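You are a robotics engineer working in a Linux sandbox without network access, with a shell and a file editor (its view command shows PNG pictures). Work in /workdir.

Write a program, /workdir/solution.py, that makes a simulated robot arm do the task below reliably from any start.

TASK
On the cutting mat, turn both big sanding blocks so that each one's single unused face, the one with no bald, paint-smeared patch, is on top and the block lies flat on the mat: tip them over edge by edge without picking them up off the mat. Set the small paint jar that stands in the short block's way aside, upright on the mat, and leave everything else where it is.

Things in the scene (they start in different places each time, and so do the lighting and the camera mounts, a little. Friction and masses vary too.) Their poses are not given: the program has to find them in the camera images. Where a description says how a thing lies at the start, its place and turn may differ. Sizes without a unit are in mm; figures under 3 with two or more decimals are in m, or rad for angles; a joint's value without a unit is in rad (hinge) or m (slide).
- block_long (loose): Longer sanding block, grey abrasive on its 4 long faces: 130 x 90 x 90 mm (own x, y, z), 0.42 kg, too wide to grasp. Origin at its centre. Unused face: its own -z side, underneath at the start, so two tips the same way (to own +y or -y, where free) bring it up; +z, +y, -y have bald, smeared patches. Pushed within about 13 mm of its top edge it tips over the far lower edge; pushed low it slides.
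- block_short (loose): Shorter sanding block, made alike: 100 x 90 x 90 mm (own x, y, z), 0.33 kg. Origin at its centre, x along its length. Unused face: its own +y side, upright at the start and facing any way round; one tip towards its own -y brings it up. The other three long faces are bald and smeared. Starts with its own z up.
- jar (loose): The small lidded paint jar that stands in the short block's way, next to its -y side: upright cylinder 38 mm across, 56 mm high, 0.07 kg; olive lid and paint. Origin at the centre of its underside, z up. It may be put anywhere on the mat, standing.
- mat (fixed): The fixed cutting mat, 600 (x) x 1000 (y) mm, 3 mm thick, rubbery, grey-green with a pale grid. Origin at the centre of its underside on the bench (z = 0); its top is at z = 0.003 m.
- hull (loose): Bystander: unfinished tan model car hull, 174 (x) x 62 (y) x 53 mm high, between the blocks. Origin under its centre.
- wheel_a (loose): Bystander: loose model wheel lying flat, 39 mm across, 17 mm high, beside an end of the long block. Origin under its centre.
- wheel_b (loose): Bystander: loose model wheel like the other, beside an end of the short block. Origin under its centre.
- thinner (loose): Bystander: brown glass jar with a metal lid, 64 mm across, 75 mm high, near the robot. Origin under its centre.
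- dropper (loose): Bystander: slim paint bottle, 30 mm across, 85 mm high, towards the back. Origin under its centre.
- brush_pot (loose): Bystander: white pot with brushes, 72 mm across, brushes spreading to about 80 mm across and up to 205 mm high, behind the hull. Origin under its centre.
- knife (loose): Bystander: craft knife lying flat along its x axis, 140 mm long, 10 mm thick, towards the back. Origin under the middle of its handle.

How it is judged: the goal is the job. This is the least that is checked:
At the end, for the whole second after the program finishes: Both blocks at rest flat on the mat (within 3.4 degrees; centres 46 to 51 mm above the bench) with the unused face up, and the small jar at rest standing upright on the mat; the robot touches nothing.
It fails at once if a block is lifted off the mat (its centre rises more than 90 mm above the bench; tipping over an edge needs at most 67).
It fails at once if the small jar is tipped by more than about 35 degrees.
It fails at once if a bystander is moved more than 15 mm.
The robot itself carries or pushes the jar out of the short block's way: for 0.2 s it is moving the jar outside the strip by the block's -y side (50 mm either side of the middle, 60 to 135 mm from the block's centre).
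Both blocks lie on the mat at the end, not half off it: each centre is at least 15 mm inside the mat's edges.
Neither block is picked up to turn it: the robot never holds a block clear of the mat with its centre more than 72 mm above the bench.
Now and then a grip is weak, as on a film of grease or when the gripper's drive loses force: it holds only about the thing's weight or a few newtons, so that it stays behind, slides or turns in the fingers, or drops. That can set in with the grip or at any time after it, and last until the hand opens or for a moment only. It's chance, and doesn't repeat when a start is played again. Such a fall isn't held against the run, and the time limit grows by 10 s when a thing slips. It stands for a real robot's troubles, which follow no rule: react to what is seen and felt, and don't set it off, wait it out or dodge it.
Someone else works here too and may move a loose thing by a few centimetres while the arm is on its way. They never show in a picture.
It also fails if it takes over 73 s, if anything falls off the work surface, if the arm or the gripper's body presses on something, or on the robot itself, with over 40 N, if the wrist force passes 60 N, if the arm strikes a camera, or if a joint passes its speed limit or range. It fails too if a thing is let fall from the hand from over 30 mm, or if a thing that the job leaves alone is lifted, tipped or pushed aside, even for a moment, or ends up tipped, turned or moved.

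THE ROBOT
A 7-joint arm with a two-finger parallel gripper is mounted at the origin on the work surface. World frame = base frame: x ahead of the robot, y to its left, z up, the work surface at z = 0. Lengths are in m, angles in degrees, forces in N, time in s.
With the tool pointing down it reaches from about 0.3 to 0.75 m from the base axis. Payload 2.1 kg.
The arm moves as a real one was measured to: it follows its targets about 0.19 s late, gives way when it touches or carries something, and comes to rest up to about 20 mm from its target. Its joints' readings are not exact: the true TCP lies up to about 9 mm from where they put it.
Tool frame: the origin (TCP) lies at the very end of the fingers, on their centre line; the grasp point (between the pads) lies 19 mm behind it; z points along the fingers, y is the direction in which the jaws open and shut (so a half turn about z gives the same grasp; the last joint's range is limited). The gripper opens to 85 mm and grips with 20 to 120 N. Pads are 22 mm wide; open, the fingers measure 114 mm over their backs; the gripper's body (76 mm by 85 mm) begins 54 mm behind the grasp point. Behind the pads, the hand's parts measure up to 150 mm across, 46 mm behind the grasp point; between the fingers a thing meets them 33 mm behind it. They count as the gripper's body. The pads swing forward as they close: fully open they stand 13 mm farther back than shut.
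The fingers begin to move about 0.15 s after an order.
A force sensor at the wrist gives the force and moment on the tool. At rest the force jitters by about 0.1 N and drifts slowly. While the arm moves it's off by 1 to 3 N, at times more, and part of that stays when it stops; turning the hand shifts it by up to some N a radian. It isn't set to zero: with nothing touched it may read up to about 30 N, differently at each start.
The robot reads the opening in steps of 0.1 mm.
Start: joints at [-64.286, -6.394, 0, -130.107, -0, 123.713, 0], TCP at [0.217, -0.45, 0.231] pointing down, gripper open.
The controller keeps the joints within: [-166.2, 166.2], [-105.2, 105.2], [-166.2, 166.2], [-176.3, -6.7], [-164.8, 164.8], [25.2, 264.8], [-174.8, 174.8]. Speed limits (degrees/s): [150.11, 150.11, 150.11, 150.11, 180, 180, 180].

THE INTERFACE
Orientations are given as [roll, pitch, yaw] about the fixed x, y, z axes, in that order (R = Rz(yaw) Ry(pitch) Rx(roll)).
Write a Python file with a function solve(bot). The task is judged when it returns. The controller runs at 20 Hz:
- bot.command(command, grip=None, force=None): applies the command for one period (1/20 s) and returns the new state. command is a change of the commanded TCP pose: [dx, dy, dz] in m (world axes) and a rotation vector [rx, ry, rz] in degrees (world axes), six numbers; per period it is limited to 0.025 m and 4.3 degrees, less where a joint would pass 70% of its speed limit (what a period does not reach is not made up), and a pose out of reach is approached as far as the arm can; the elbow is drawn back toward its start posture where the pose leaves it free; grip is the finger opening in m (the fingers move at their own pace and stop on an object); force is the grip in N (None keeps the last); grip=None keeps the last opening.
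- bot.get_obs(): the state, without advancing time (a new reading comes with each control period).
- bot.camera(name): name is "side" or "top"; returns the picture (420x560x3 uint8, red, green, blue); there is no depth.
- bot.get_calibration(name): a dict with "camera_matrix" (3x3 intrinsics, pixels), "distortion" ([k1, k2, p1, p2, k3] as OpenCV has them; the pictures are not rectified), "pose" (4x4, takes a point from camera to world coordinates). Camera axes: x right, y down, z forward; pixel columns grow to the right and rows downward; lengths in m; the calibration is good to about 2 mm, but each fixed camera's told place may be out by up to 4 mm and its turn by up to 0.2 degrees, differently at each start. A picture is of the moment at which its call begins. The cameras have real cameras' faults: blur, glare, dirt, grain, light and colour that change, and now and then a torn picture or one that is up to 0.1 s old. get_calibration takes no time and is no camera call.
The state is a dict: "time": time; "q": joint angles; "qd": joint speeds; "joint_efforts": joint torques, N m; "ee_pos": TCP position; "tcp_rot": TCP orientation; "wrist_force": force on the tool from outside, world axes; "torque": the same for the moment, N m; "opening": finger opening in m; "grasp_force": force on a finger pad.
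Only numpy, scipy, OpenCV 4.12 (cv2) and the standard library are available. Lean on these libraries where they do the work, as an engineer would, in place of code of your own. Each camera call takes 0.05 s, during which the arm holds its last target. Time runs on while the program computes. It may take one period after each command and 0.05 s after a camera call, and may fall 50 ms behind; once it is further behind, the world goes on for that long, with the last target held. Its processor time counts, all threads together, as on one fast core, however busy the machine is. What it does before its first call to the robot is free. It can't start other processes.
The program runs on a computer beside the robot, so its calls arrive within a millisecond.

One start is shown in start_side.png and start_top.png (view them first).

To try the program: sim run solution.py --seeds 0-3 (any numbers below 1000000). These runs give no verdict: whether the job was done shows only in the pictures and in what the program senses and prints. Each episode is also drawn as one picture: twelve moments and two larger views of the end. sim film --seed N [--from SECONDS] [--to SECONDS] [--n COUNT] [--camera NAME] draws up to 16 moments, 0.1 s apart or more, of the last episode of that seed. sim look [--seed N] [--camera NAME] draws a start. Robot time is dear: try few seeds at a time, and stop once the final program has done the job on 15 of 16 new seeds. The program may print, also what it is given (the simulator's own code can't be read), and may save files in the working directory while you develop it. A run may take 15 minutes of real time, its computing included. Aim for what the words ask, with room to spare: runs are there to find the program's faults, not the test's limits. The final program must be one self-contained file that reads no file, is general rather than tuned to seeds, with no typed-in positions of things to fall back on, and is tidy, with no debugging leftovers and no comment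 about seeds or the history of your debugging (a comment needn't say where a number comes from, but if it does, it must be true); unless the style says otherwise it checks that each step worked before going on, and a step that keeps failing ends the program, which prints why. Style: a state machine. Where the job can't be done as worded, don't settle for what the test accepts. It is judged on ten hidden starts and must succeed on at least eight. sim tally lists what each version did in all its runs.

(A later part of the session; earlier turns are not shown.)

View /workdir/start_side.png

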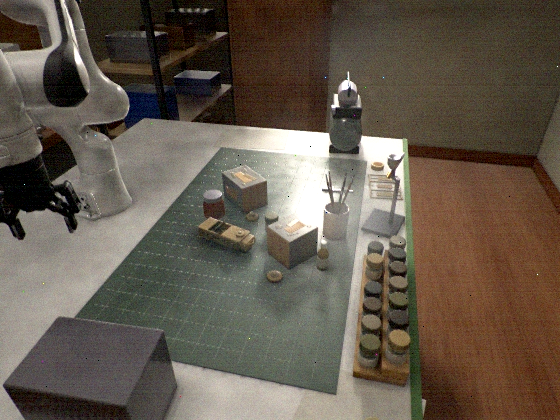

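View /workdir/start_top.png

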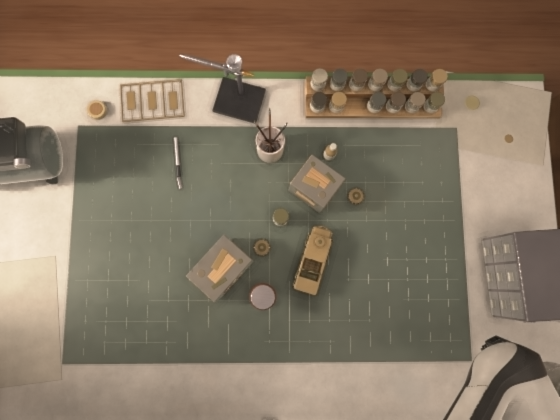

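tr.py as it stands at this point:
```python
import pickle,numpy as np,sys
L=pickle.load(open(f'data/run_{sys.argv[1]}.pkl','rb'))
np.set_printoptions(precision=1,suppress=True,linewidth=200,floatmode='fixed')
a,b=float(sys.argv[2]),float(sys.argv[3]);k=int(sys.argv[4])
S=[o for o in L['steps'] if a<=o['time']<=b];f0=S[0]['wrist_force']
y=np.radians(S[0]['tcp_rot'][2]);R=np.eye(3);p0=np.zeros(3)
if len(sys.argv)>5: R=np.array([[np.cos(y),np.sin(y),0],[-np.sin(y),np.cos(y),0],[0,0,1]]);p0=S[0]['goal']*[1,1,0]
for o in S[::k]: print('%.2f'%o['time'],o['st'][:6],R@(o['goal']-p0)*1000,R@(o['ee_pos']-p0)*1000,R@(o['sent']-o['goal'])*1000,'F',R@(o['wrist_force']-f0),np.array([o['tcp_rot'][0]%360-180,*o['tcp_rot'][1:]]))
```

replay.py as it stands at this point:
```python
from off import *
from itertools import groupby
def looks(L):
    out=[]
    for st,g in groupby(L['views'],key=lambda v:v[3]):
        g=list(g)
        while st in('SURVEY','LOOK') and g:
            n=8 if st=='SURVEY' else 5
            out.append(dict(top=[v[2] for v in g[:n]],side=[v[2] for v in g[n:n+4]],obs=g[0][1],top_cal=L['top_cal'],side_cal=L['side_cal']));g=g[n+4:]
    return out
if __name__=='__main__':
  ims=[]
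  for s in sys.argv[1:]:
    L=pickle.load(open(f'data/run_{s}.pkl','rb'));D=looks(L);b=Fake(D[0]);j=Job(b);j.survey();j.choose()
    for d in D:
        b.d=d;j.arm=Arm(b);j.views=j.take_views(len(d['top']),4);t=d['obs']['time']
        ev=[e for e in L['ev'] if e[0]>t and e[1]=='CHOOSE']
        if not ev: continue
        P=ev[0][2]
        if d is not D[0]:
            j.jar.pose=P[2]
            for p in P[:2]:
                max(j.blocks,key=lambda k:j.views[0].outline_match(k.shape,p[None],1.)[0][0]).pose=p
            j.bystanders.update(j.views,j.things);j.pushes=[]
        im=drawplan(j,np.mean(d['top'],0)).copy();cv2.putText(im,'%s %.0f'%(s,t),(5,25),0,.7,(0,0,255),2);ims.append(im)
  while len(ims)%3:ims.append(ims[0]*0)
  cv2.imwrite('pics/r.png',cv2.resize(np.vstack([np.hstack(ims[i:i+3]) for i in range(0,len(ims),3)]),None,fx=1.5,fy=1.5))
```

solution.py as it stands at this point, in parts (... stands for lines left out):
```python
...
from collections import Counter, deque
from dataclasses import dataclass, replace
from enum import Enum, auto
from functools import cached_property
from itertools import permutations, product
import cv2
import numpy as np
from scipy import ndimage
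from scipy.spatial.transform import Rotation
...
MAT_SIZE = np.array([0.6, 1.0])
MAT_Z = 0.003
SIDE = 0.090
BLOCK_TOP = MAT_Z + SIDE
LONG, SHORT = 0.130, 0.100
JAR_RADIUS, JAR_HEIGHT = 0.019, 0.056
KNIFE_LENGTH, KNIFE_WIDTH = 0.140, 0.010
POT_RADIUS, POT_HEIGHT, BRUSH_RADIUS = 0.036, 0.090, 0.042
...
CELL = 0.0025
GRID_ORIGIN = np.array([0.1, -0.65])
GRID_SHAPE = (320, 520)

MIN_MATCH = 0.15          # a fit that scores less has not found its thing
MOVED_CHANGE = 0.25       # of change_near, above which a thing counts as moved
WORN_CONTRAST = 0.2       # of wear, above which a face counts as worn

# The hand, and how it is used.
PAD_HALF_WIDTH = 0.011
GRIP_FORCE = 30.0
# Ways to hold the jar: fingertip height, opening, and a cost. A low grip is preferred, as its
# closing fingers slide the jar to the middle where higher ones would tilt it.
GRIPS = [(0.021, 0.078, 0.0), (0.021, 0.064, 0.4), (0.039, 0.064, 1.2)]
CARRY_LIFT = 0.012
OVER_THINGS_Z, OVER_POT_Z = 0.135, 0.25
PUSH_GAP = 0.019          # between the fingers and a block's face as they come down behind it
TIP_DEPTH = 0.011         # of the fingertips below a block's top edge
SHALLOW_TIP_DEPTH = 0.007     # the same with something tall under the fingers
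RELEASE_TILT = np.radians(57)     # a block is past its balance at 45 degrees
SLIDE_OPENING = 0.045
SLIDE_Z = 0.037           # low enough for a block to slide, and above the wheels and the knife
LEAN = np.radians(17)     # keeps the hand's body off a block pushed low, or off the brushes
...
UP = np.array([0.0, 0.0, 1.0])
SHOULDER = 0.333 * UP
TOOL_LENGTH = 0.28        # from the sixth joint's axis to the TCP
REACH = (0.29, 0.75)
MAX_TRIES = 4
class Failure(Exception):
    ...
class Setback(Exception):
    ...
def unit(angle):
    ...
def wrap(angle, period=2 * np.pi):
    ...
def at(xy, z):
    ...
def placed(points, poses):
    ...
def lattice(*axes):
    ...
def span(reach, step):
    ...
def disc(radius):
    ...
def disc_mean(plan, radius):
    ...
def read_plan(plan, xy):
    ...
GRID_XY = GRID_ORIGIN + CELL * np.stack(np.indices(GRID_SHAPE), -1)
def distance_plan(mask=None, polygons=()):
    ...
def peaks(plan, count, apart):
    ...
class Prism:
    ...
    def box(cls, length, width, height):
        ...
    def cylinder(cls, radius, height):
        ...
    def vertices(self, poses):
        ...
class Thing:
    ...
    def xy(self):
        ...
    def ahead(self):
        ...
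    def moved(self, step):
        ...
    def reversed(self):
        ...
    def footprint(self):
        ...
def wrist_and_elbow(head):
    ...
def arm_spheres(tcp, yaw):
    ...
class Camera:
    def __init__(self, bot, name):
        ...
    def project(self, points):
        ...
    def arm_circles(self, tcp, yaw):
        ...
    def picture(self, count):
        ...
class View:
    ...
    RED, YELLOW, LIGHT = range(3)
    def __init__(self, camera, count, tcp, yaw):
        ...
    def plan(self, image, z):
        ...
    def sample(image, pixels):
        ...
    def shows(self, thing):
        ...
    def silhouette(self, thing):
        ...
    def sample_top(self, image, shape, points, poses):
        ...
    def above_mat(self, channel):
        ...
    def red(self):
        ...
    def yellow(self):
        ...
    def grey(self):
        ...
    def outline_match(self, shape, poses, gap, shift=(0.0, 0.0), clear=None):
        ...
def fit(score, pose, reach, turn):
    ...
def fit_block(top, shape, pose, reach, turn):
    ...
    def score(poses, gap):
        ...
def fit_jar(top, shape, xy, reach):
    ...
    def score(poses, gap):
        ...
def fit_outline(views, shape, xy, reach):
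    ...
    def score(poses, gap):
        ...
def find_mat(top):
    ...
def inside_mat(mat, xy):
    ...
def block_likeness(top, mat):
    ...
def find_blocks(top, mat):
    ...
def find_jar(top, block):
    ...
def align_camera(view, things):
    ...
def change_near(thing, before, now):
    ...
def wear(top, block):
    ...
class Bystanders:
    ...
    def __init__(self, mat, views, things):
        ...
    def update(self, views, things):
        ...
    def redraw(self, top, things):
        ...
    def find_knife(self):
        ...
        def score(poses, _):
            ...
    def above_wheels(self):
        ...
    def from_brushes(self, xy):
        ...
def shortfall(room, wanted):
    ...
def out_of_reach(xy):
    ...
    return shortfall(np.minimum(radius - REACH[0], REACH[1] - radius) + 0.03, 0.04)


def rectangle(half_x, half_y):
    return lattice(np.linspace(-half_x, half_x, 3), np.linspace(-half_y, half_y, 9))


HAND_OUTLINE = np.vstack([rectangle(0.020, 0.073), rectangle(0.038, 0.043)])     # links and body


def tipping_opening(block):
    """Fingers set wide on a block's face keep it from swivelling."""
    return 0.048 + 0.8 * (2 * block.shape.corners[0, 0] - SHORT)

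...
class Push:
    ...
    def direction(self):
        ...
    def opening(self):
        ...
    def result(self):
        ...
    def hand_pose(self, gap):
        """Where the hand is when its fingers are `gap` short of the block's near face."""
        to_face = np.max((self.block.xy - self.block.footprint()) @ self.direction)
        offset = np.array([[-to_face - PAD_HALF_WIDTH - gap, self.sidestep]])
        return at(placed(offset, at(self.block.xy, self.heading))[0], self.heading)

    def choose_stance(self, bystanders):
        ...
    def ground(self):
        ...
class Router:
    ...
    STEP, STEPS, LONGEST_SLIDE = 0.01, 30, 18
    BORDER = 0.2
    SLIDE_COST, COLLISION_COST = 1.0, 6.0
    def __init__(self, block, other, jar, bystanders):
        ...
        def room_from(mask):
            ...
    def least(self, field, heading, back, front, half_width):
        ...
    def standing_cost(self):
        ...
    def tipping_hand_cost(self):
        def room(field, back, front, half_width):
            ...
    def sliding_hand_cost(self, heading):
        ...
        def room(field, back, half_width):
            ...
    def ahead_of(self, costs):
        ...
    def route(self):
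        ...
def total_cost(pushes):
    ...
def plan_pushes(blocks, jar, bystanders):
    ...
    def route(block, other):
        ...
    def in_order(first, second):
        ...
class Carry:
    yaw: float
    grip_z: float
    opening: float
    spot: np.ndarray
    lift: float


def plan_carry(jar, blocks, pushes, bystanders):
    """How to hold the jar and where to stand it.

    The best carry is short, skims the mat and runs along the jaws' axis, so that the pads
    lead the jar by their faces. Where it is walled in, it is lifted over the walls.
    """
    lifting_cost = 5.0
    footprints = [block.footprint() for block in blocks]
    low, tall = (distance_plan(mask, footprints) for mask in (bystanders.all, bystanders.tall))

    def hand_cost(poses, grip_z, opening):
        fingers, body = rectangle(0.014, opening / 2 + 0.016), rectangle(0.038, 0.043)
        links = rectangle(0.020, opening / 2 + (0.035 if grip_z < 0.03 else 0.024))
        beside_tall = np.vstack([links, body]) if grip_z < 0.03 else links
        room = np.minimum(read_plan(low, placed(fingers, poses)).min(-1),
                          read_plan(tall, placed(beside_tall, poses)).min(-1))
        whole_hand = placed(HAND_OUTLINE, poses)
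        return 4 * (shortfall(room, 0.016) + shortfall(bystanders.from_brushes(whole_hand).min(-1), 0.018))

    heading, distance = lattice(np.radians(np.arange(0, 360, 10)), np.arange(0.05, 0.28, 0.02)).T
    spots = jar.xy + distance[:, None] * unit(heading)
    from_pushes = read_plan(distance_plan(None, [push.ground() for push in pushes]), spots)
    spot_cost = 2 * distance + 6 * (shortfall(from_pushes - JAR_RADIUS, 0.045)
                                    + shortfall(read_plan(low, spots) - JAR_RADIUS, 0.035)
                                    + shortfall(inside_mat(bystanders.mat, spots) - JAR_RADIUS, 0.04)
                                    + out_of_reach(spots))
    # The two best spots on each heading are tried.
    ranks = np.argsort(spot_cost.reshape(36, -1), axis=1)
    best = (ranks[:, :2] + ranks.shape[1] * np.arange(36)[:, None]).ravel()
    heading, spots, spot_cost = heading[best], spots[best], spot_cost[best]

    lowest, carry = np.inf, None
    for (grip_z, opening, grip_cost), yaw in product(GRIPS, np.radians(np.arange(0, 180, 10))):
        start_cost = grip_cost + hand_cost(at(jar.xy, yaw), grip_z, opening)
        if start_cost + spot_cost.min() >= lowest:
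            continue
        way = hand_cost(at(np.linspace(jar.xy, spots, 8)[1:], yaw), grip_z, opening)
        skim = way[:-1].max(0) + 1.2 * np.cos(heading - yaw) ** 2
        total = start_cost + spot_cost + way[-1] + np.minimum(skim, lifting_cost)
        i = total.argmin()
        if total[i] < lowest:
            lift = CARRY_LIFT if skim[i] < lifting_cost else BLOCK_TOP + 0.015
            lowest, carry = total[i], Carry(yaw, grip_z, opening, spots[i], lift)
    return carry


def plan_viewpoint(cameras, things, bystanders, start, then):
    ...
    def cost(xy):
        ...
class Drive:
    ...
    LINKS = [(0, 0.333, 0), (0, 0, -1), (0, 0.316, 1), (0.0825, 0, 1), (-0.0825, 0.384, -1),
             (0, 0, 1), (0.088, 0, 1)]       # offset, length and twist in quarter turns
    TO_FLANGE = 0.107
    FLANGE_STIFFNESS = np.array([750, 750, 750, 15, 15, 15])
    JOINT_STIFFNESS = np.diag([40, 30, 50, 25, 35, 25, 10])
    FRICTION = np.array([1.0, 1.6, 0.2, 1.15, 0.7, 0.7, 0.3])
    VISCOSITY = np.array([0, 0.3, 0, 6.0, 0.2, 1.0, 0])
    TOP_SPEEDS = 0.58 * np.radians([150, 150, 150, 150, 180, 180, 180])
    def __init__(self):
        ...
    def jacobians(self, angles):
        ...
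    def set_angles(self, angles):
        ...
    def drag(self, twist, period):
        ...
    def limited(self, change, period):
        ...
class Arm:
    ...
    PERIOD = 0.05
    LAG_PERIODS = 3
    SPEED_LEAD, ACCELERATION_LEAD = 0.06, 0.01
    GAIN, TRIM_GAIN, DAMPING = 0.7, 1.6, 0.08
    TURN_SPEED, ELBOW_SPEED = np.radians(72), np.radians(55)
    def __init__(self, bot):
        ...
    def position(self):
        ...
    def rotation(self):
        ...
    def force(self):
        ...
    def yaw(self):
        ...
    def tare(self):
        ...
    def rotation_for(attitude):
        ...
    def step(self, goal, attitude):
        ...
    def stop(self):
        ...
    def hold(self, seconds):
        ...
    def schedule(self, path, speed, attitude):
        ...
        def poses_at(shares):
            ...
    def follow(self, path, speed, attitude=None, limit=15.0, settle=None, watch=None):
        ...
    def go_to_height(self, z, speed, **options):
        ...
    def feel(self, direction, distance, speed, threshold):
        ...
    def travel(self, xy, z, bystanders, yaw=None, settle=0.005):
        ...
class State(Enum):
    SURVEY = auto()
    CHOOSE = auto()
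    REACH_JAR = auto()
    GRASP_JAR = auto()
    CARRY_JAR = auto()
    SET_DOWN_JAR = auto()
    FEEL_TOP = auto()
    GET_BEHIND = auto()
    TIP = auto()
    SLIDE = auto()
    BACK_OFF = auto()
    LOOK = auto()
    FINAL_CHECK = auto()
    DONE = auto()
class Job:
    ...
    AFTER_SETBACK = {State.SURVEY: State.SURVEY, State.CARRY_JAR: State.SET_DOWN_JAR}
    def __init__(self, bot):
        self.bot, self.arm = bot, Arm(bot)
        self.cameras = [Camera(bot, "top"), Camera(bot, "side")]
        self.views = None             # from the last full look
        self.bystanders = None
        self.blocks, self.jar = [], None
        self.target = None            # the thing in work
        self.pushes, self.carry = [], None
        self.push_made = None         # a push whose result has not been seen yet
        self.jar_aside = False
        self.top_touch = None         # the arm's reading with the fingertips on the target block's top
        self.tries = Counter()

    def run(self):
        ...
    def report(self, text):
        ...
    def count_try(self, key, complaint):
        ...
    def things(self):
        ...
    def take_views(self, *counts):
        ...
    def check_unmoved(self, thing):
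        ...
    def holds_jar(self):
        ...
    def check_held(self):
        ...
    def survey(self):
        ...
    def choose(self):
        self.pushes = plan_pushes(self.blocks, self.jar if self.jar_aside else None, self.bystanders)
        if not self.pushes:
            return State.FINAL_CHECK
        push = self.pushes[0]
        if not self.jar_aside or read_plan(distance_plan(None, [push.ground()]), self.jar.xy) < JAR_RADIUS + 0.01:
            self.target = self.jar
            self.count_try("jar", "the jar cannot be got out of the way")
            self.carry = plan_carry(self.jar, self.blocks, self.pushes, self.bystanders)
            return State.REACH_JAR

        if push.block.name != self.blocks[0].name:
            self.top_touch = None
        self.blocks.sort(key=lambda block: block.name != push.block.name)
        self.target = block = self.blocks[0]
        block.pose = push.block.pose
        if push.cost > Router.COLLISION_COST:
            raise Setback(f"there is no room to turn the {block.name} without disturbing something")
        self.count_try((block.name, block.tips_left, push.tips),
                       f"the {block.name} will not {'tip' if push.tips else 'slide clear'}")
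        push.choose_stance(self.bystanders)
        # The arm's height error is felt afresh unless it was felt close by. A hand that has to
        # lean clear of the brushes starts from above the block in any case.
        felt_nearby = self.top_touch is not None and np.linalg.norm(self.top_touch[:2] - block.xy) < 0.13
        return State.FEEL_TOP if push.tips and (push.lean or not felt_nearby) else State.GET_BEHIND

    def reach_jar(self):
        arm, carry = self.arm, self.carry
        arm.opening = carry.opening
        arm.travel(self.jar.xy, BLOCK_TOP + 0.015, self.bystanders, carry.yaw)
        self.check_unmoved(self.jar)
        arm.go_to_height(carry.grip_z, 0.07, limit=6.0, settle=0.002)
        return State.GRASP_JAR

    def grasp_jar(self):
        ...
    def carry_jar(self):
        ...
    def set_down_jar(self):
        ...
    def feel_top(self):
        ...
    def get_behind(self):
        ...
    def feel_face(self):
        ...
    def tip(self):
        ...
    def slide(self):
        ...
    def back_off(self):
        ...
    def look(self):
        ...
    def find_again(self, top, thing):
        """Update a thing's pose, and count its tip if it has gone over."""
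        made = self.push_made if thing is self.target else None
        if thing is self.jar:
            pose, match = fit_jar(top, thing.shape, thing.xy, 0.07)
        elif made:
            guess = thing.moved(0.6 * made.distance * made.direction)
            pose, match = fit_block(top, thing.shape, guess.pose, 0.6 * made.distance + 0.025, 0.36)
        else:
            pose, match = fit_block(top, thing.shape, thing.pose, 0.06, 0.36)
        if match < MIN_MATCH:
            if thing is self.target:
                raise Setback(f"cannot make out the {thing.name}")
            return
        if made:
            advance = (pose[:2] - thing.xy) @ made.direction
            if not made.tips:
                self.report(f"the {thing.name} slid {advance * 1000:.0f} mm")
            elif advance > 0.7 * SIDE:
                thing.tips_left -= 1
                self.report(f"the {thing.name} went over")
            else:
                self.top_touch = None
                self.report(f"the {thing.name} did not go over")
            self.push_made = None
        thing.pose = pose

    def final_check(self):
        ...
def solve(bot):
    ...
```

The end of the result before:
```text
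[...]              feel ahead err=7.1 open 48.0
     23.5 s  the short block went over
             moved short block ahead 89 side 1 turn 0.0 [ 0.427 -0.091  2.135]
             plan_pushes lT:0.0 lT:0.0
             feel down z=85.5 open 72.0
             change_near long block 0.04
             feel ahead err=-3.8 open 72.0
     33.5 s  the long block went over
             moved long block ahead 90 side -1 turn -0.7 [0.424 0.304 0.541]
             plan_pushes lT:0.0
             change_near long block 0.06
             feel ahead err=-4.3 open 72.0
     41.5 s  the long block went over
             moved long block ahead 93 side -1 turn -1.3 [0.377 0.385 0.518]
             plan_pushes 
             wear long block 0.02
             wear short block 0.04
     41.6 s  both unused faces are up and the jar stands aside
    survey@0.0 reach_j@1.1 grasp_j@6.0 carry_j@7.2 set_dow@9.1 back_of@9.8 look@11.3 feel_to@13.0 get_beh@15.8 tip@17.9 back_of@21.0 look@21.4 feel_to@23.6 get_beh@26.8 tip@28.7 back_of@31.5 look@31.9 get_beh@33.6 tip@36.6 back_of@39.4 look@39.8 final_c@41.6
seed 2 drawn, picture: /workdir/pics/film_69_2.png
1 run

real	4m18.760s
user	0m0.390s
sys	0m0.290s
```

```bash
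cd /workdir; python3 tr.py 34 3.5 5.4 2 r; python3 tr.py 19 30.8 35.2 2 r; python3 replay.py 19 34 25; python3 - <<'E'
import pickle,cv2,numpy as np
L=pickle.load(open('data/run_34.pkl','rb'))
ims=[v[2] for v in L['views'] if v[3]=='REACH_JAR'][:4]
cv2.imwrite('pics/k.png',cv2.resize(np.mean(ims,0).astype('uint8')[120:290,220:420,::-1],None,fx=5,fy=5,interpolation=cv2.INTER_CUBIC))
E
```

View /workdir/pics/r.png

View /workdir/pics/k.png

```text
3.50 REACH_ [  0.0   0.0 112.0] [ -0.1   2.9 122.6] [-1.0  1.4 -5.2] F [0.0 0.0 0.0] [   0.7   -0.4 -121.5]
3.60 REACH_ [ -0.0  -0.0 108.0] [ -0.1   0.9 112.0] [-0.9  3.7 -0.7] F [-0.5 -0.8 -1.6] [   0.7   -0.5 -121.4]
3.70 REACH_ [ -0.0  -0.0 108.0] [  0.6  -0.3 105.9] [-1.7  4.8  0.5] F [-0.9  0.2 -1.3] [   0.4   -0.6 -121.4]
4.00 REACH_ [  0.0   0.0 107.1] [  1.5  -0.0 105.1] [-2.9  4.1 -3.1] F [-1.0 -0.1 -0.8] [   0.4   -0.8 -121.4]
4.10 REACH_ [  0.0   0.0 103.8] [  1.2  -0.1 105.1] [-2.1  3.8 -6.0] F [-0.9 -0.0 -0.8] [   0.4   -0.9 -121.4]
4.20 REACH_ [ 0.0  0.0 97.6] [  1.0   0.3 104.2] [-2.3  3.6 -7.9] F [-0.9 -0.2  0.1] [   0.5   -0.9 -121.4]
4.30 REACH_ [ 0.0  0.0 90.7] [ 0.8  1.4 99.9] [-2.2  2.1 -8.9] F [-0.5  0.1 -0.4] [   0.7   -0.9 -121.4]
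4.40 REACH_ [ 0.0  0.0 83.8] [ 0.8  1.8 92.1] [-2.4  1.6 -7.4] F [-0.3  0.1 -0.7] [   0.7   -0.9 -121.4]
4.50 REACH_ [ 0.0  0.0 76.9] [ 0.9  1.3 83.1] [-2.8  2.3 -4.6] F [-1.0 -0.4 -0.7] [   0.7   -0.9 -121.3]
4.60 REACH_ [ 0.0  0.0 70.0] [ 0.9  0.8 75.8] [-2.9  2.7 -4.3] F [-0.6 -0.5 -0.9] [   0.6   -0.9 -121.4]
4.70 REACH_ [ 0.0  0.0 63.1] [ 0.6  0.8 70.1] [-2.6  2.5 -6.1] F [-1.0  0.1 -0.3] [   0.5   -0.9 -121.4]
4.80 REACH_ [ 0.0  0.0 56.3] [ 0.4  1.0 64.5] [-2.7  1.9 -7.7] F [-1.2 -0.2 -0.1] [   0.5   -0.8 -121.5]
4.90 REACH_ [ 0.0  0.0 49.4] [ 0.4  1.1 57.4] [-2.7  1.6 -7.2] F [-0.5  0.4 -0.4] [   0.5   -0.8 -121.5]
5.00 REACH_ [ 0.0  0.0 43.2] [ 0.3  0.7 49.4] [-2.7  1.9 -3.5] F [-0.7 -0.1 -0.8] [   0.5   -0.7 -121.6]
5.10 REACH_ [ 0.0  0.0 39.8] [ 0.1  0.8 44.4] [-2.9  2.7  1.1] F [-0.4 -1.0  5.9] [   0.5   -0.6 -121.6]
5.20 BACK_O [ 0.1  0.8 48.6] [-0.1  1.1 44.5] [ -0.1 -10.5   9.5] F [-1.1  0.4  1.2] [   0.5   -0.5 -121.6]
5.30 BACK_O [ 0.1  0.8 58.7] [-0.8 -0.2 46.5] [ -0.8 -10.1  20.4] F [-1.0  0.1 -1.6] [   0.1   -0.2 -121.3]
5.40 BACK_O [ 0.1  0.8 72.3] [-2.1 -2.7 53.3] [ 1.2 -6.7 20.8] F [-1.1 -0.1 -0.8] [  -0.5    0.3 -120.9]
30.82 FEEL_T [  0.0   0.0 108.2] [  2.5  -1.4 107.7] [-0.5  3.5  6.9] F [0.0 0.0 0.0] [ 1.1 -0.9 78.2]
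30.93 GET_BE [ -3.8   0.1 108.2] [  1.6  -2.1 108.9] [-9.2  5.6  5.3] F [ 0.9 -0.1 -0.2] [ 1.0 -0.9 78.0]
31.02 GET_BE [-12.9   0.5 108.2] [ -3.8  -0.9 107.7] [-14.8   1.2   8.2] F [ 0.0  0.6 -1.0] [ 1.1 -0.4 78.0]
31.12 GET_BE [-25.2   1.0 108.2] [-14.1  -1.1 106.8] [-9.6  2.5  9.7] F [ 0.1  0.1 -1.2] [ 1.1  1.3 78.4]
31.23 GET_BE [-37.8   1.5 108.2] [-26.4  -0.2 106.8] [-8.6  2.5  9.6] F [ 0.2  0.6 -0.2] [ 1.2  3.9 78.5]
31.32 GET_BE [-50.3   2.0 108.2] [-36.8   2.0 107.6] [-10.1  -2.1   6.0] F [ 0.6  0.7 -0.7] [ 1.2  7.0 78.5]
31.43 GET_BE [-61.6   2.4 108.2] [-47.5   3.8 108.1] [-7.9 -5.9  3.4] F [ 0.6  0.3 -1.4] [ 1.1 10.2 78.6]
31.52 GET_BE [-67.9   2.6 108.2] [-59.3   4.4 108.8] [ 0.1 -6.3  2.9] F [-0.0  0.2 -1.3] [ 1.1 13.3 78.5]
31.62 GET_BE [-69.3   2.7 108.2] [-66.1   3.7 109.0] [1.7 0.5 4.3] F [-0.4 -0.6 -0.4] [ 0.9 15.6 78.3]
31.93 GET_BE [-69.3   2.7 107.6] [-66.8   3.3 108.5] [-3.7 -5.1 -2.1] F [ 0.6  0.0 -0.6] [ 0.1 17.2 78.2]
32.02 GET_BE [-69.3   2.7 105.2] [-68.8   2.6 108.5] [-0.5 -4.7 -4.3] F [ 0.2  0.3 -0.6] [ 0.1 17.3 78.0]
32.12 GET_BE [-69.3   2.7 100.8] [-69.8   2.1 106.9] [ 0.6 -4.4 -5.0] F [-0.3  0.0 -0.4] [-0.0 17.3 78.0]
32.23 GET_BE [-69.3   2.7  95.9] [-69.0   2.2 102.6] [-1.3 -4.6 -4.6] F [-0.1  0.1 -0.2] [-0.1 17.1 77.9]
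32.33 GET_BE [-69.3   2.7  91.0] [-68.4   2.8  96.9] [-2.3 -5.3 -3.6] F [ 0.1  0.1 -0.6] [-0.1 17.1 77.9]
32.42 GET_BE [-69.3   2.7  86.2] [-69.0   2.8  91.3] [-1.4 -5.4 -2.5] F [ 0.1  0.5 -0.5] [-0.0 17.1 78.0]
32.52 GET_BE [-69.3   2.7  82.6] [-70.0   2.3  86.7] [-0.2 -4.6 -0.4] F [-0.1  0.5 -0.7] [ 0.0 17.1 77.9]
32.62 GET_BE [-69.3   2.7  81.2] [-70.2   2.3  83.2] [-0.2 -4.4 -0.1] F [ 0.0  0.5 -0.7] [ 0.1 17.1 77.9]
32.73 GET_BE [-69.3   2.7  81.2] [-69.7   2.8  81.4] [-1.0 -5.1 -0.3] F [ 0.1  0.3 -0.9] [ 0.1 17.1 77.9]
32.83 TIP [-68.9   2.7  81.2] [-69.3   3.0  81.0] [ 1.2 -6.3  1.5] F [ 0.3  0.4 -0.6] [ 0.1 17.2 77.9]
32.92 TIP [-66.8   2.7  81.2] [-69.2   3.0  81.0] [ 3.6 -4.1  2.0] F [-0.1  0.5 -0.7] [ 0.1 17.2 77.9]
33.02 TIP [-64.3   2.6  81.2] [-67.9   3.0  81.3] [ 4.3 -3.4  1.4] F [ 0.1  0.3 -1.0] [ 0.1 17.4 77.9]
33.12 TIP [-61.8   2.6  81.2] [-64.8   2.8  81.2] [ 3.9 -3.1  1.3] F [ 0.2  0.2 -0.7] [ 0.2 17.4 77.8]
33.23 TIP [-59.7   2.6  81.7] [-63.5   2.8  81.3] [ 2.2 -2.5  4.2] F [-1.7  0.6 -0.3] [ 0.3 17.5 77.7]
33.33 TIP [-56.8   2.7  83.6] [-63.1   2.8  81.6] [10.9 -1.0  8.3] F [-1.7  0.4 -0.9] [ 0.4 17.6 77.6]
33.42 TIP [-51.8   2.7  87.8] [-60.5   3.0  83.4] [ 8.9  0.6 12.1] F [-2.2  0.1 -0.9] [ 0.5 17.6 77.5]
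33.52 TIP [-46.4   2.6  92.5] [-55.0   2.8  87.9] [ 8.3  0.7 10.0] F [-2.2  0.3  0.3] [ 0.5 17.7 77.5]
33.62 TIP [-40.6   2.6  97.0] [-48.8   2.5  93.0] [8.1 0.9 9.2] F [-1.8  0.7  1.1] [ 0.4 17.7 77.5]
33.73 TIP [-34.6   2.5 101.1] [-42.6   2.3  97.4] [ 8.7 -0.1  7.9] F [-1.7  0.6  0.6] [ 0.3 17.7 77.5]
33.83 TIP [-28.3   2.4 104.8] [-36.5   2.2 101.4] [10.4 -3.5  3.8] F [-0.7  0.4 -0.3] [ 0.3 17.6 77.5]
33.92 TIP [-21.8   2.4 108.1] [-29.8   2.1 105.2] [10.6 -3.6  3.2] F [-1.0 -0.2  0.2] [ 0.2 17.5 77.5]
34.02 TIP [-15.2   2.3 111.0] [-23.0   1.7 109.0] [10.7 -3.1  2.3] F [-1.0  0.5  0.2] [ 0.1 17.5 77.5]
34.12 TIP [ -8.3   2.2 113.4] [-16.1   1.5 112.1] [10.9 -3.1  1.8] F [-1.2  0.3  1.1] [ 0.1 17.5 77.5]
34.23 TIP [ -1.3   2.1 115.5] [ -9.1   1.4 114.9] [11.3 -2.9  1.3] F [-0.5  0.1  0.6] [ 0.0 17.4 77.5]
34.33 TIP [  5.8   2.1 117.1] [ -1.9   1.1 117.2] [11.2 -2.7  0.6] F [-0.9  0.4  1.5] [-0.1 17.3 77.4]
34.42 TIP [ 12.9   2.0 118.3] [  5.7   1.0 119.1] [10.9 -2.5 -0.1] F [-0.5 -0.0  1.4] [-0.1 17.3 77.5]
34.52 TIP [ 20.2   1.9 119.0] [ 13.4   0.7 120.4] [10.7 -2.3 -0.8] F [-0.0  0.0  1.9] [-0.2 17.2 77.5]
34.62 TIP [ 27.5   1.8 119.3] [ 21.0   1.1 120.7] [10.5 -2.2 -1.3] F [0.4 0.5 0.0] [-0.2 17.1 77.5]
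34.73 TIP [ 34.5   1.8 119.1] [ 28.5   2.1 119.0] [ 9.3 -3.6  0.6] F [ 0.0  0.6 -0.6] [-0.1 17.0 77.6]
34.83 TIP [ 39.8   1.7 118.7] [ 35.3   2.3 117.5] [ 5.5 -3.2  2.3] F [ 0.3  0.7 -0.7] [ 0.0 17.0 77.6]
34.92 TIP [ 42.0   1.7 118.5] [ 40.6   1.5 117.2] [ 4.2 -1.2  1.6] F [ 0.9 -0.2 -1.2] [ 0.0 17.1 77.7]
35.02 TIP [ 42.0   1.7 118.5] [ 43.2   1.1 117.2] [ 4.3 -0.0  1.3] F [ 0.6  0.1 -0.3] [-0.0 17.0 77.7]
35.12 TIP [ 42.0   1.7 118.5] [ 43.5   1.3 117.1] [ 3.9 -0.8  1.8] F [ 0.0  0.5 -0.3] [-0.0 17.0 77.7]
```

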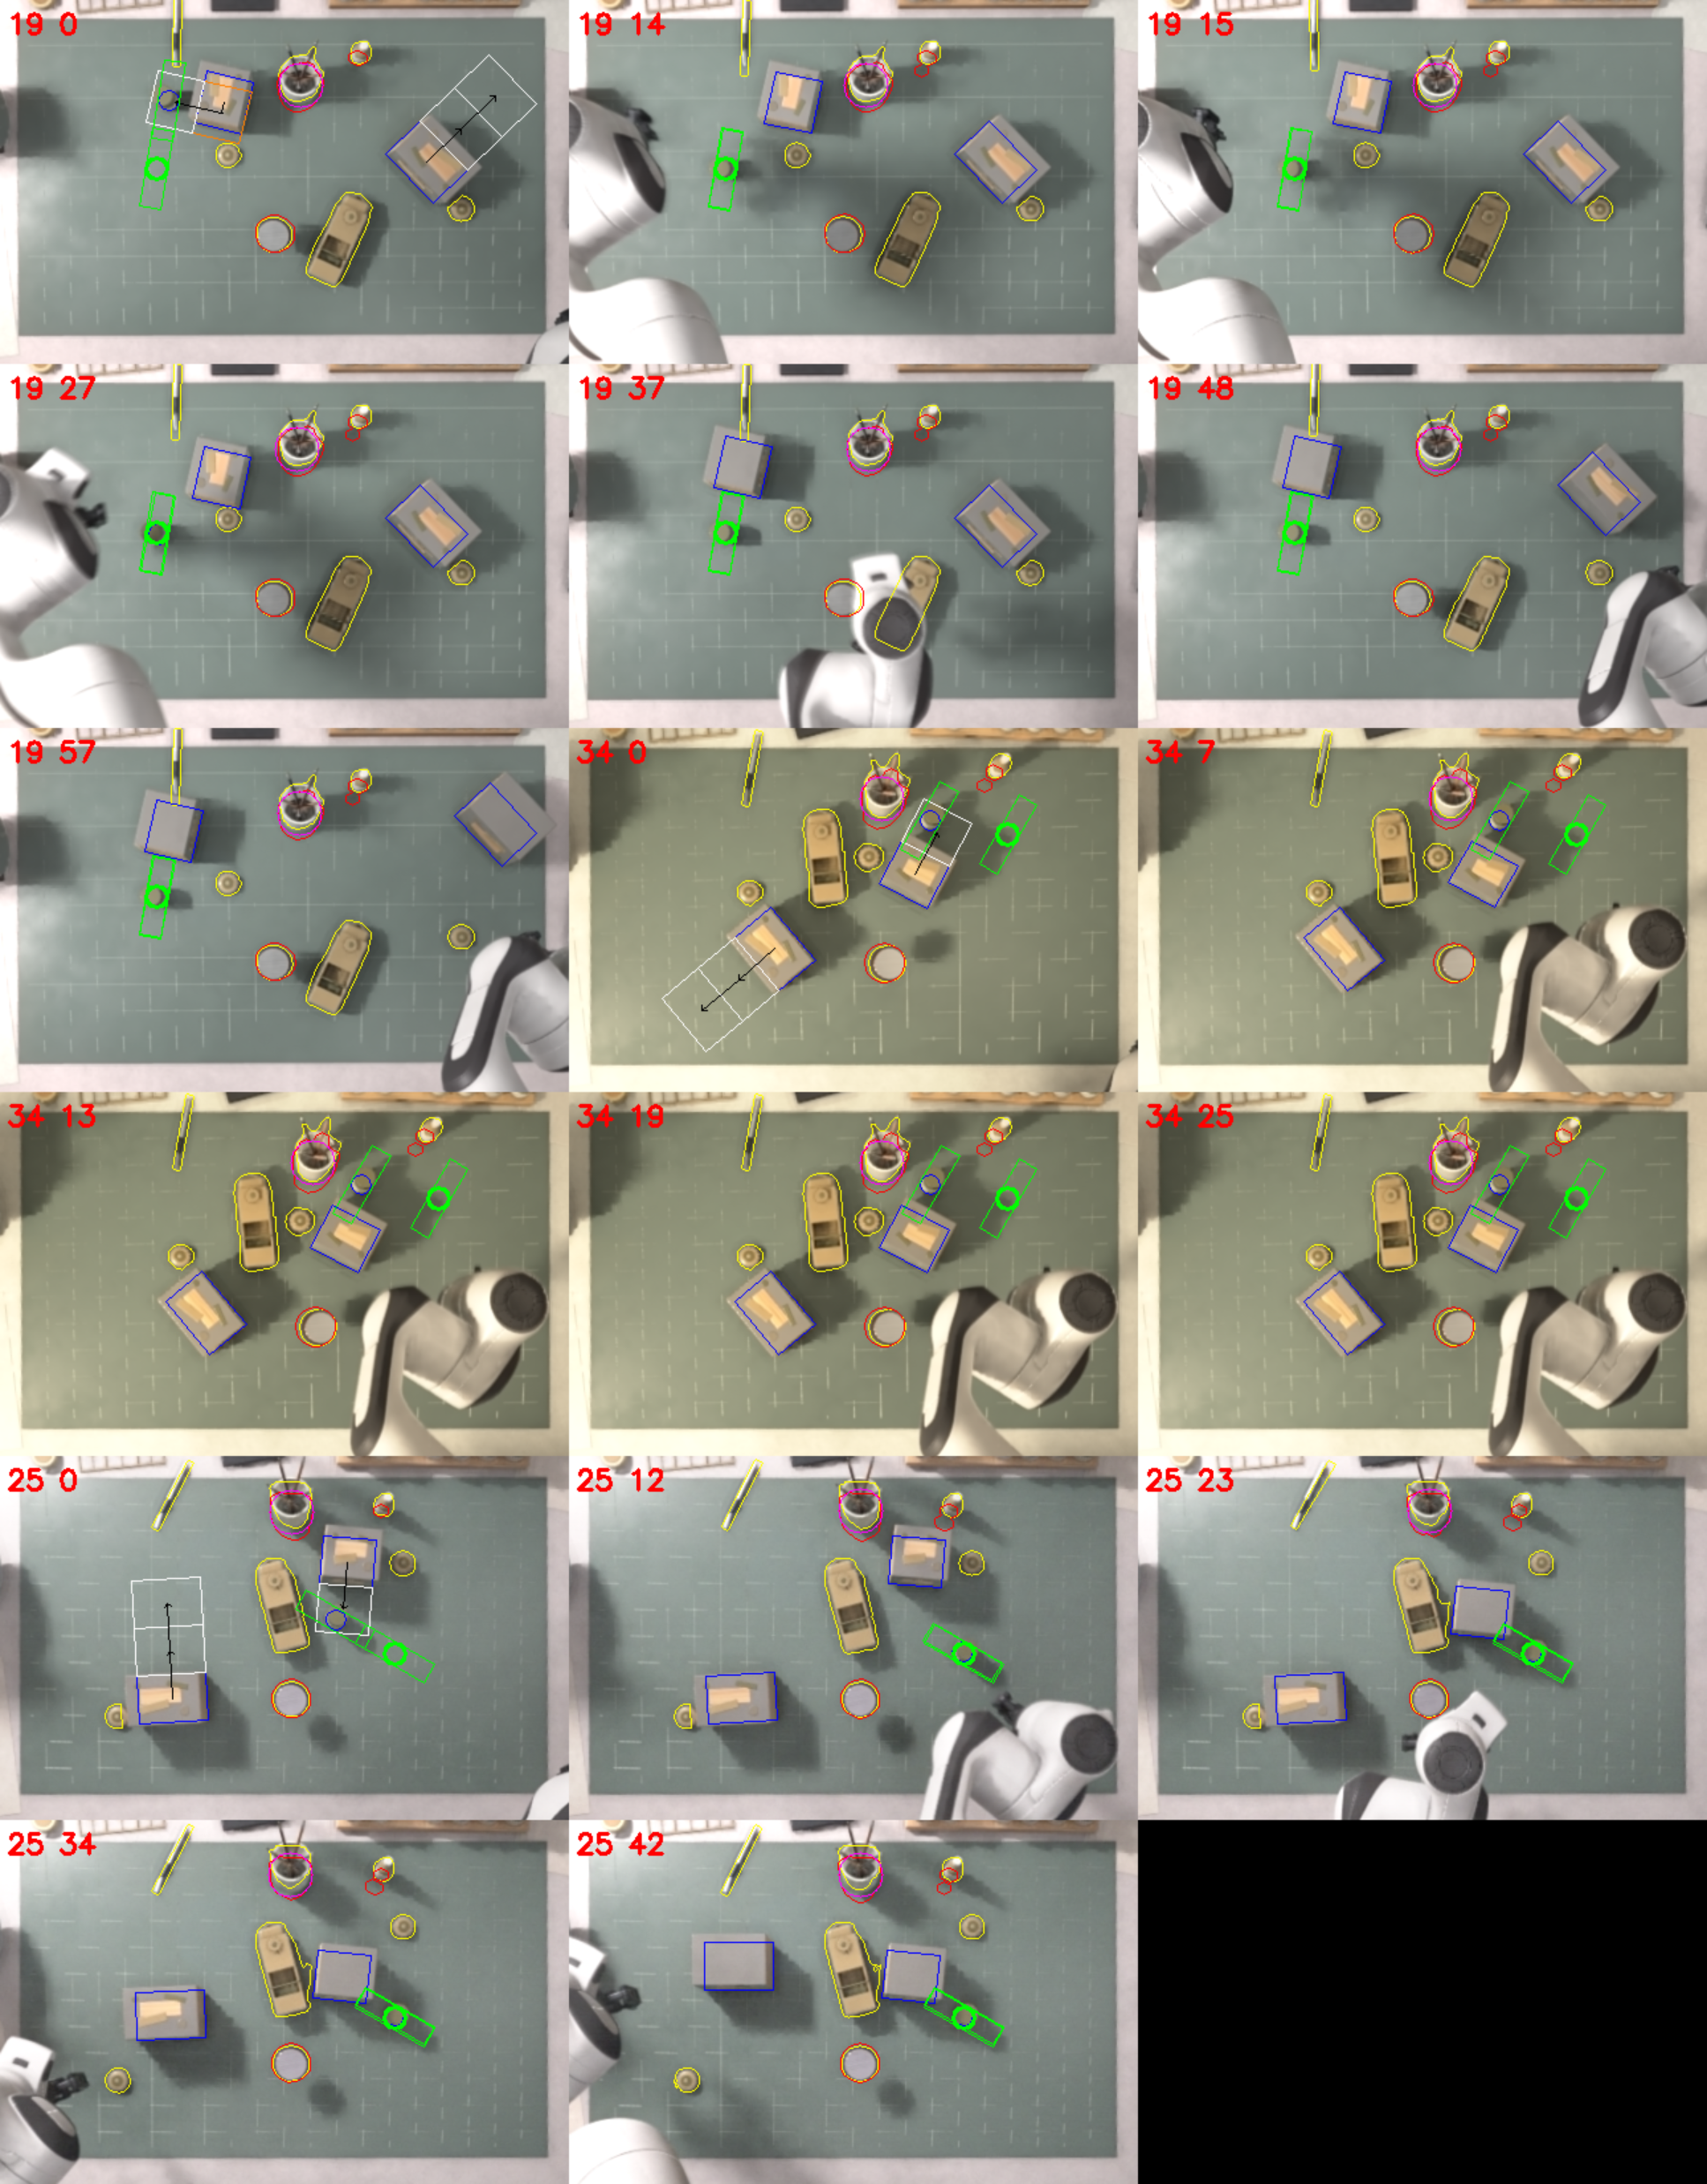

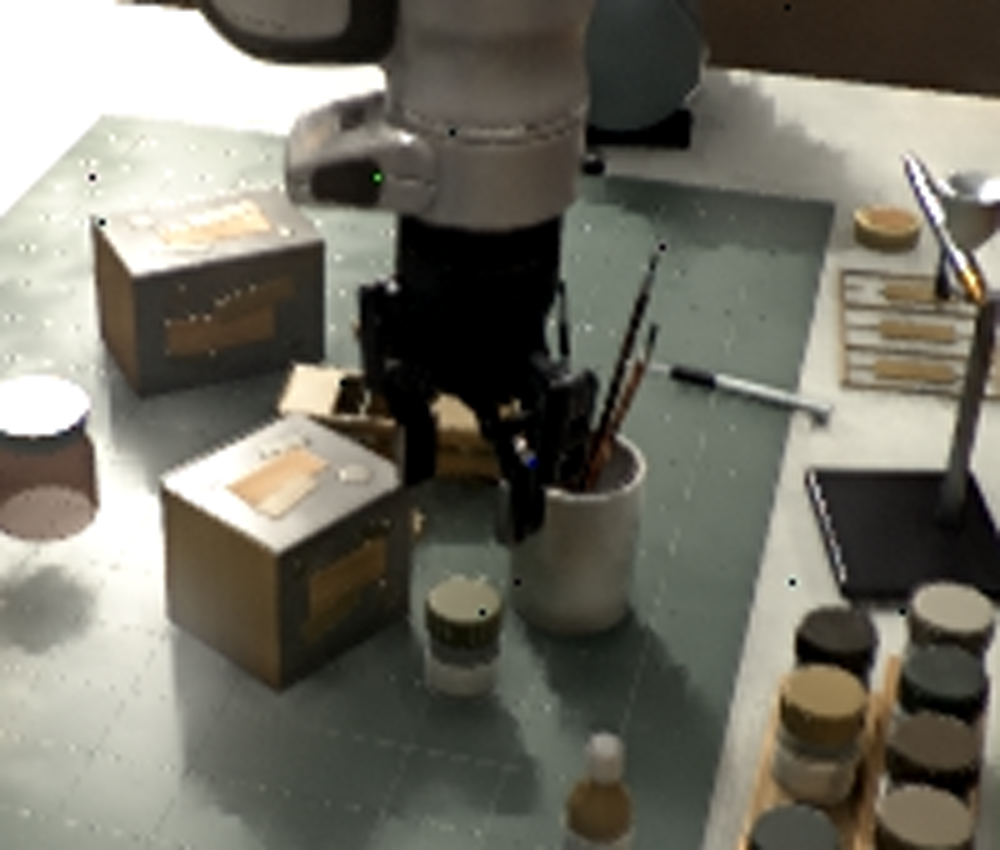

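```bash
cd /workdir; python3 - <<'E'
exec(open('ed.py').read())
rep('''# closing fingers slide the jar to the middle where higher ones would tilt it.
GRIPS = [(0.021, 0.078, 0.0), (0.021, 0.064, 0.4), (0.039, 0.064, 1.2)]''','''# closing fingers slide the jar to the middle where higher ones would tilt it. The grip by the
# lid keeps the fingers' wide links above the blocks.
GRIPS = [(0.021, 0.078, 0.0), (0.021, 0.064, 0.4), (0.047, 0.064, 2.0)]''')
between('''        fingers, body = rectangle(0.014''','''        room = np.minimum''','''        fingers = beside_tall = rectangle(0.014, opening / 2 + 0.016)
        if grip_z + LINK_HEIGHT < BLOCK_TOP:
            beside_tall = np.vstack([rectangle(0.015, opening / 2 + 0.033), HAND_BODY])
''')
rep("HAND_OUTLINE = np.vstack([rectangle(0.020, 0.073), rectangle(0.038, 0.043)])     # links and body","HAND_BODY = rectangle(0.038, 0.043)\nHAND_OUTLINE = np.vstack([rectangle(0.018, 0.072), HAND_BODY])")
rep("GRIP_FORCE = 30.0\n","LINK_HEIGHT = 0.05        # above the TCP, where the fingers' links begin to stand out\nGRIP_FORCE = 30.0\n")
rep("def plan_carry(jar, blocks, pushes, bystanders):",'def plan_carry(jar, blocks, pushes, bystanders, bumped):')
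rep('''it is lifted over the walls.
''','''it is lifted over the walls.
    Grips like those of the `bumped` carries, which ran into something, are avoided.
''')
rep('''        if start_cost + spot_cost.min()''','''        start_cost += 3 * sum(old.grip_z == grip_z and abs(wrap(old.yaw - yaw, np.pi)) < 0.3 for old in bumped)
        if start_cost + spot_cost.min()''')
rep("self.pushes, self.bystanders)\n            return State.REACH_JAR","self.pushes, self.bystanders, self.bumped)\n            return State.REACH_JAR")
rep('''        self.push_made = None         #''','''        self.bumped = []              # carries on which the hand did not get down around the jar
        self.push_made = None         #''')
rep('''        arm.go_to_height(carry.grip_z, 0.07, limit=6.0, settle=0.002)
''','''        try:
            arm.go_to_height(carry.grip_z, 0.07, limit=5.0, settle=0.002)
        except Setback:
            self.bumped.append(carry)
            raise
''')
rep('''        thing.pose = pose

''','''        elif np.linalg.norm(pose[:2] - thing.xy) > 0.015:
            self.bumped.clear()
            self.report(f"the {thing.name} has moved")
        thing.pose = pose

''')
rep('''        offset = np.array([[-to_face - PAD_HALF_WIDTH - gap, self.sidestep]])
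''','''        overhang = TIP_DEPTH * max(-self.lean, 0)
        offset = np.array([[-to_face - PAD_HALF_WIDTH - overhang - gap, self.sidestep]])
''')
save()
E
for a in 0 20 40; do python3 off.py $a > data/o$a.txt 2>&1 & done; wait; cat data/o{0,20,40}.txt | grep -E 'S[0-9]|:[1-9]|Err|line|0.064|0.108'; python3 -c "
import cv2,numpy as np
A=np.concatenate([cv2.imread(f'pics/m{k}.png').reshape(5,275,4,430,3).transpose(0,2,1,3,4).reshape(20,275,430,3) for k in range(3)])
S=[5,9,15,34,36,40,51,55,58]
cv2.imwrite('pics/k.png',cv2.resize(np.vstack([np.hstack(A[S[i:i+3]]) for i in (0,3,6)]),None,fx=1.4,fy=1.4))"
```

View /workdir/pics/k.png

```text
5 1.25 0.55 sS20:1.1 sT:0.0 lT:0.0 lT:0.0 jar 0.39 0.021 0.078 0.012
9 1.49 0.53 sT:0.1 lT:0.0 lT:0.0 jar 0.54 0.021 0.064 0.012
10 1.51 0.61 sT:0.0 lS70:1.6 lT:0.3 lS90:1.7 lT:0.3 jar 0.47 0.021 0.078 0.012
18 1.37 0.81 sT:0.4 lS60:1.1 lT:0.1 lT:0.0 jar 0.44 0.021 0.078 0.012
19 1.47 0.66 sS20:2.7 sT:2.1 lT:0.0 lT:0.0 jar 0.47 0.021 0.064 0.012
20 1.68 0.57 sT:0.5 lS60:1.1 lT:0.1 lS90:1.2 lT:0.1 jar 0.47 0.021 0.078 0.012
21 1.31 0.63 sT:0.0 lS30:1.1 lT:0.0 lT:0.0 jar 0.48 0.021 0.078 0.012
24 1.29 0.55 sT:0.0 lT:0.0 lT:1.0 jar 0.49 0.021 0.078 0.012
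25 1.37 0.41 sT:0.3 lT:0.0 lT:0.0 jar 0.45 0.021 0.064 0.012
26 1.39 0.67 sT:0.0 lT:0.0 lT:0.0 jar 0.53 0.021 0.064 0.012
32 2.06 0.93 sT:0.0 lT:0.0 lS110:1.2 lT:0.0 jar 0.46 0.021 0.078 0.012
34 1.87 0.75 sT:0.1 lT:0.0 lT:0.0 jar 0.51 0.047 0.064 0.012
40 1.77 1.00 sT:0.0 lT:0.5 lT:1.6 jar 0.47 0.021 0.078 0.012
43 1.33 0.60 sT:0.0 lT:0.0 lS40:1.1 lT:0.0 jar 0.50 0.021 0.078 0.012
49 1.62 0.54 sT:0.0 lS40:1.1 lT:0.0 lT:0.0 jar 0.52 0.021 0.078 0.012
51 1.36 1.08 sT:1.0 lT:0.0 lT:0.0 jar 0.43 0.021 0.064 0.012
55 1.72 1.05 sT:0.0 lT:0.5 lT:0.0 jar 0.52 0.047 0.064 0.012
57 2.16 0.61 sT:0.0 lS30:1.1 lT:0.0 lT:0.0 jar 0.52 0.021 0.078 0.012
58 1.67 0.73 sT:1.0 lT:0.0 lT:0.0 jar 0.44 0.021 0.078 0.012
```

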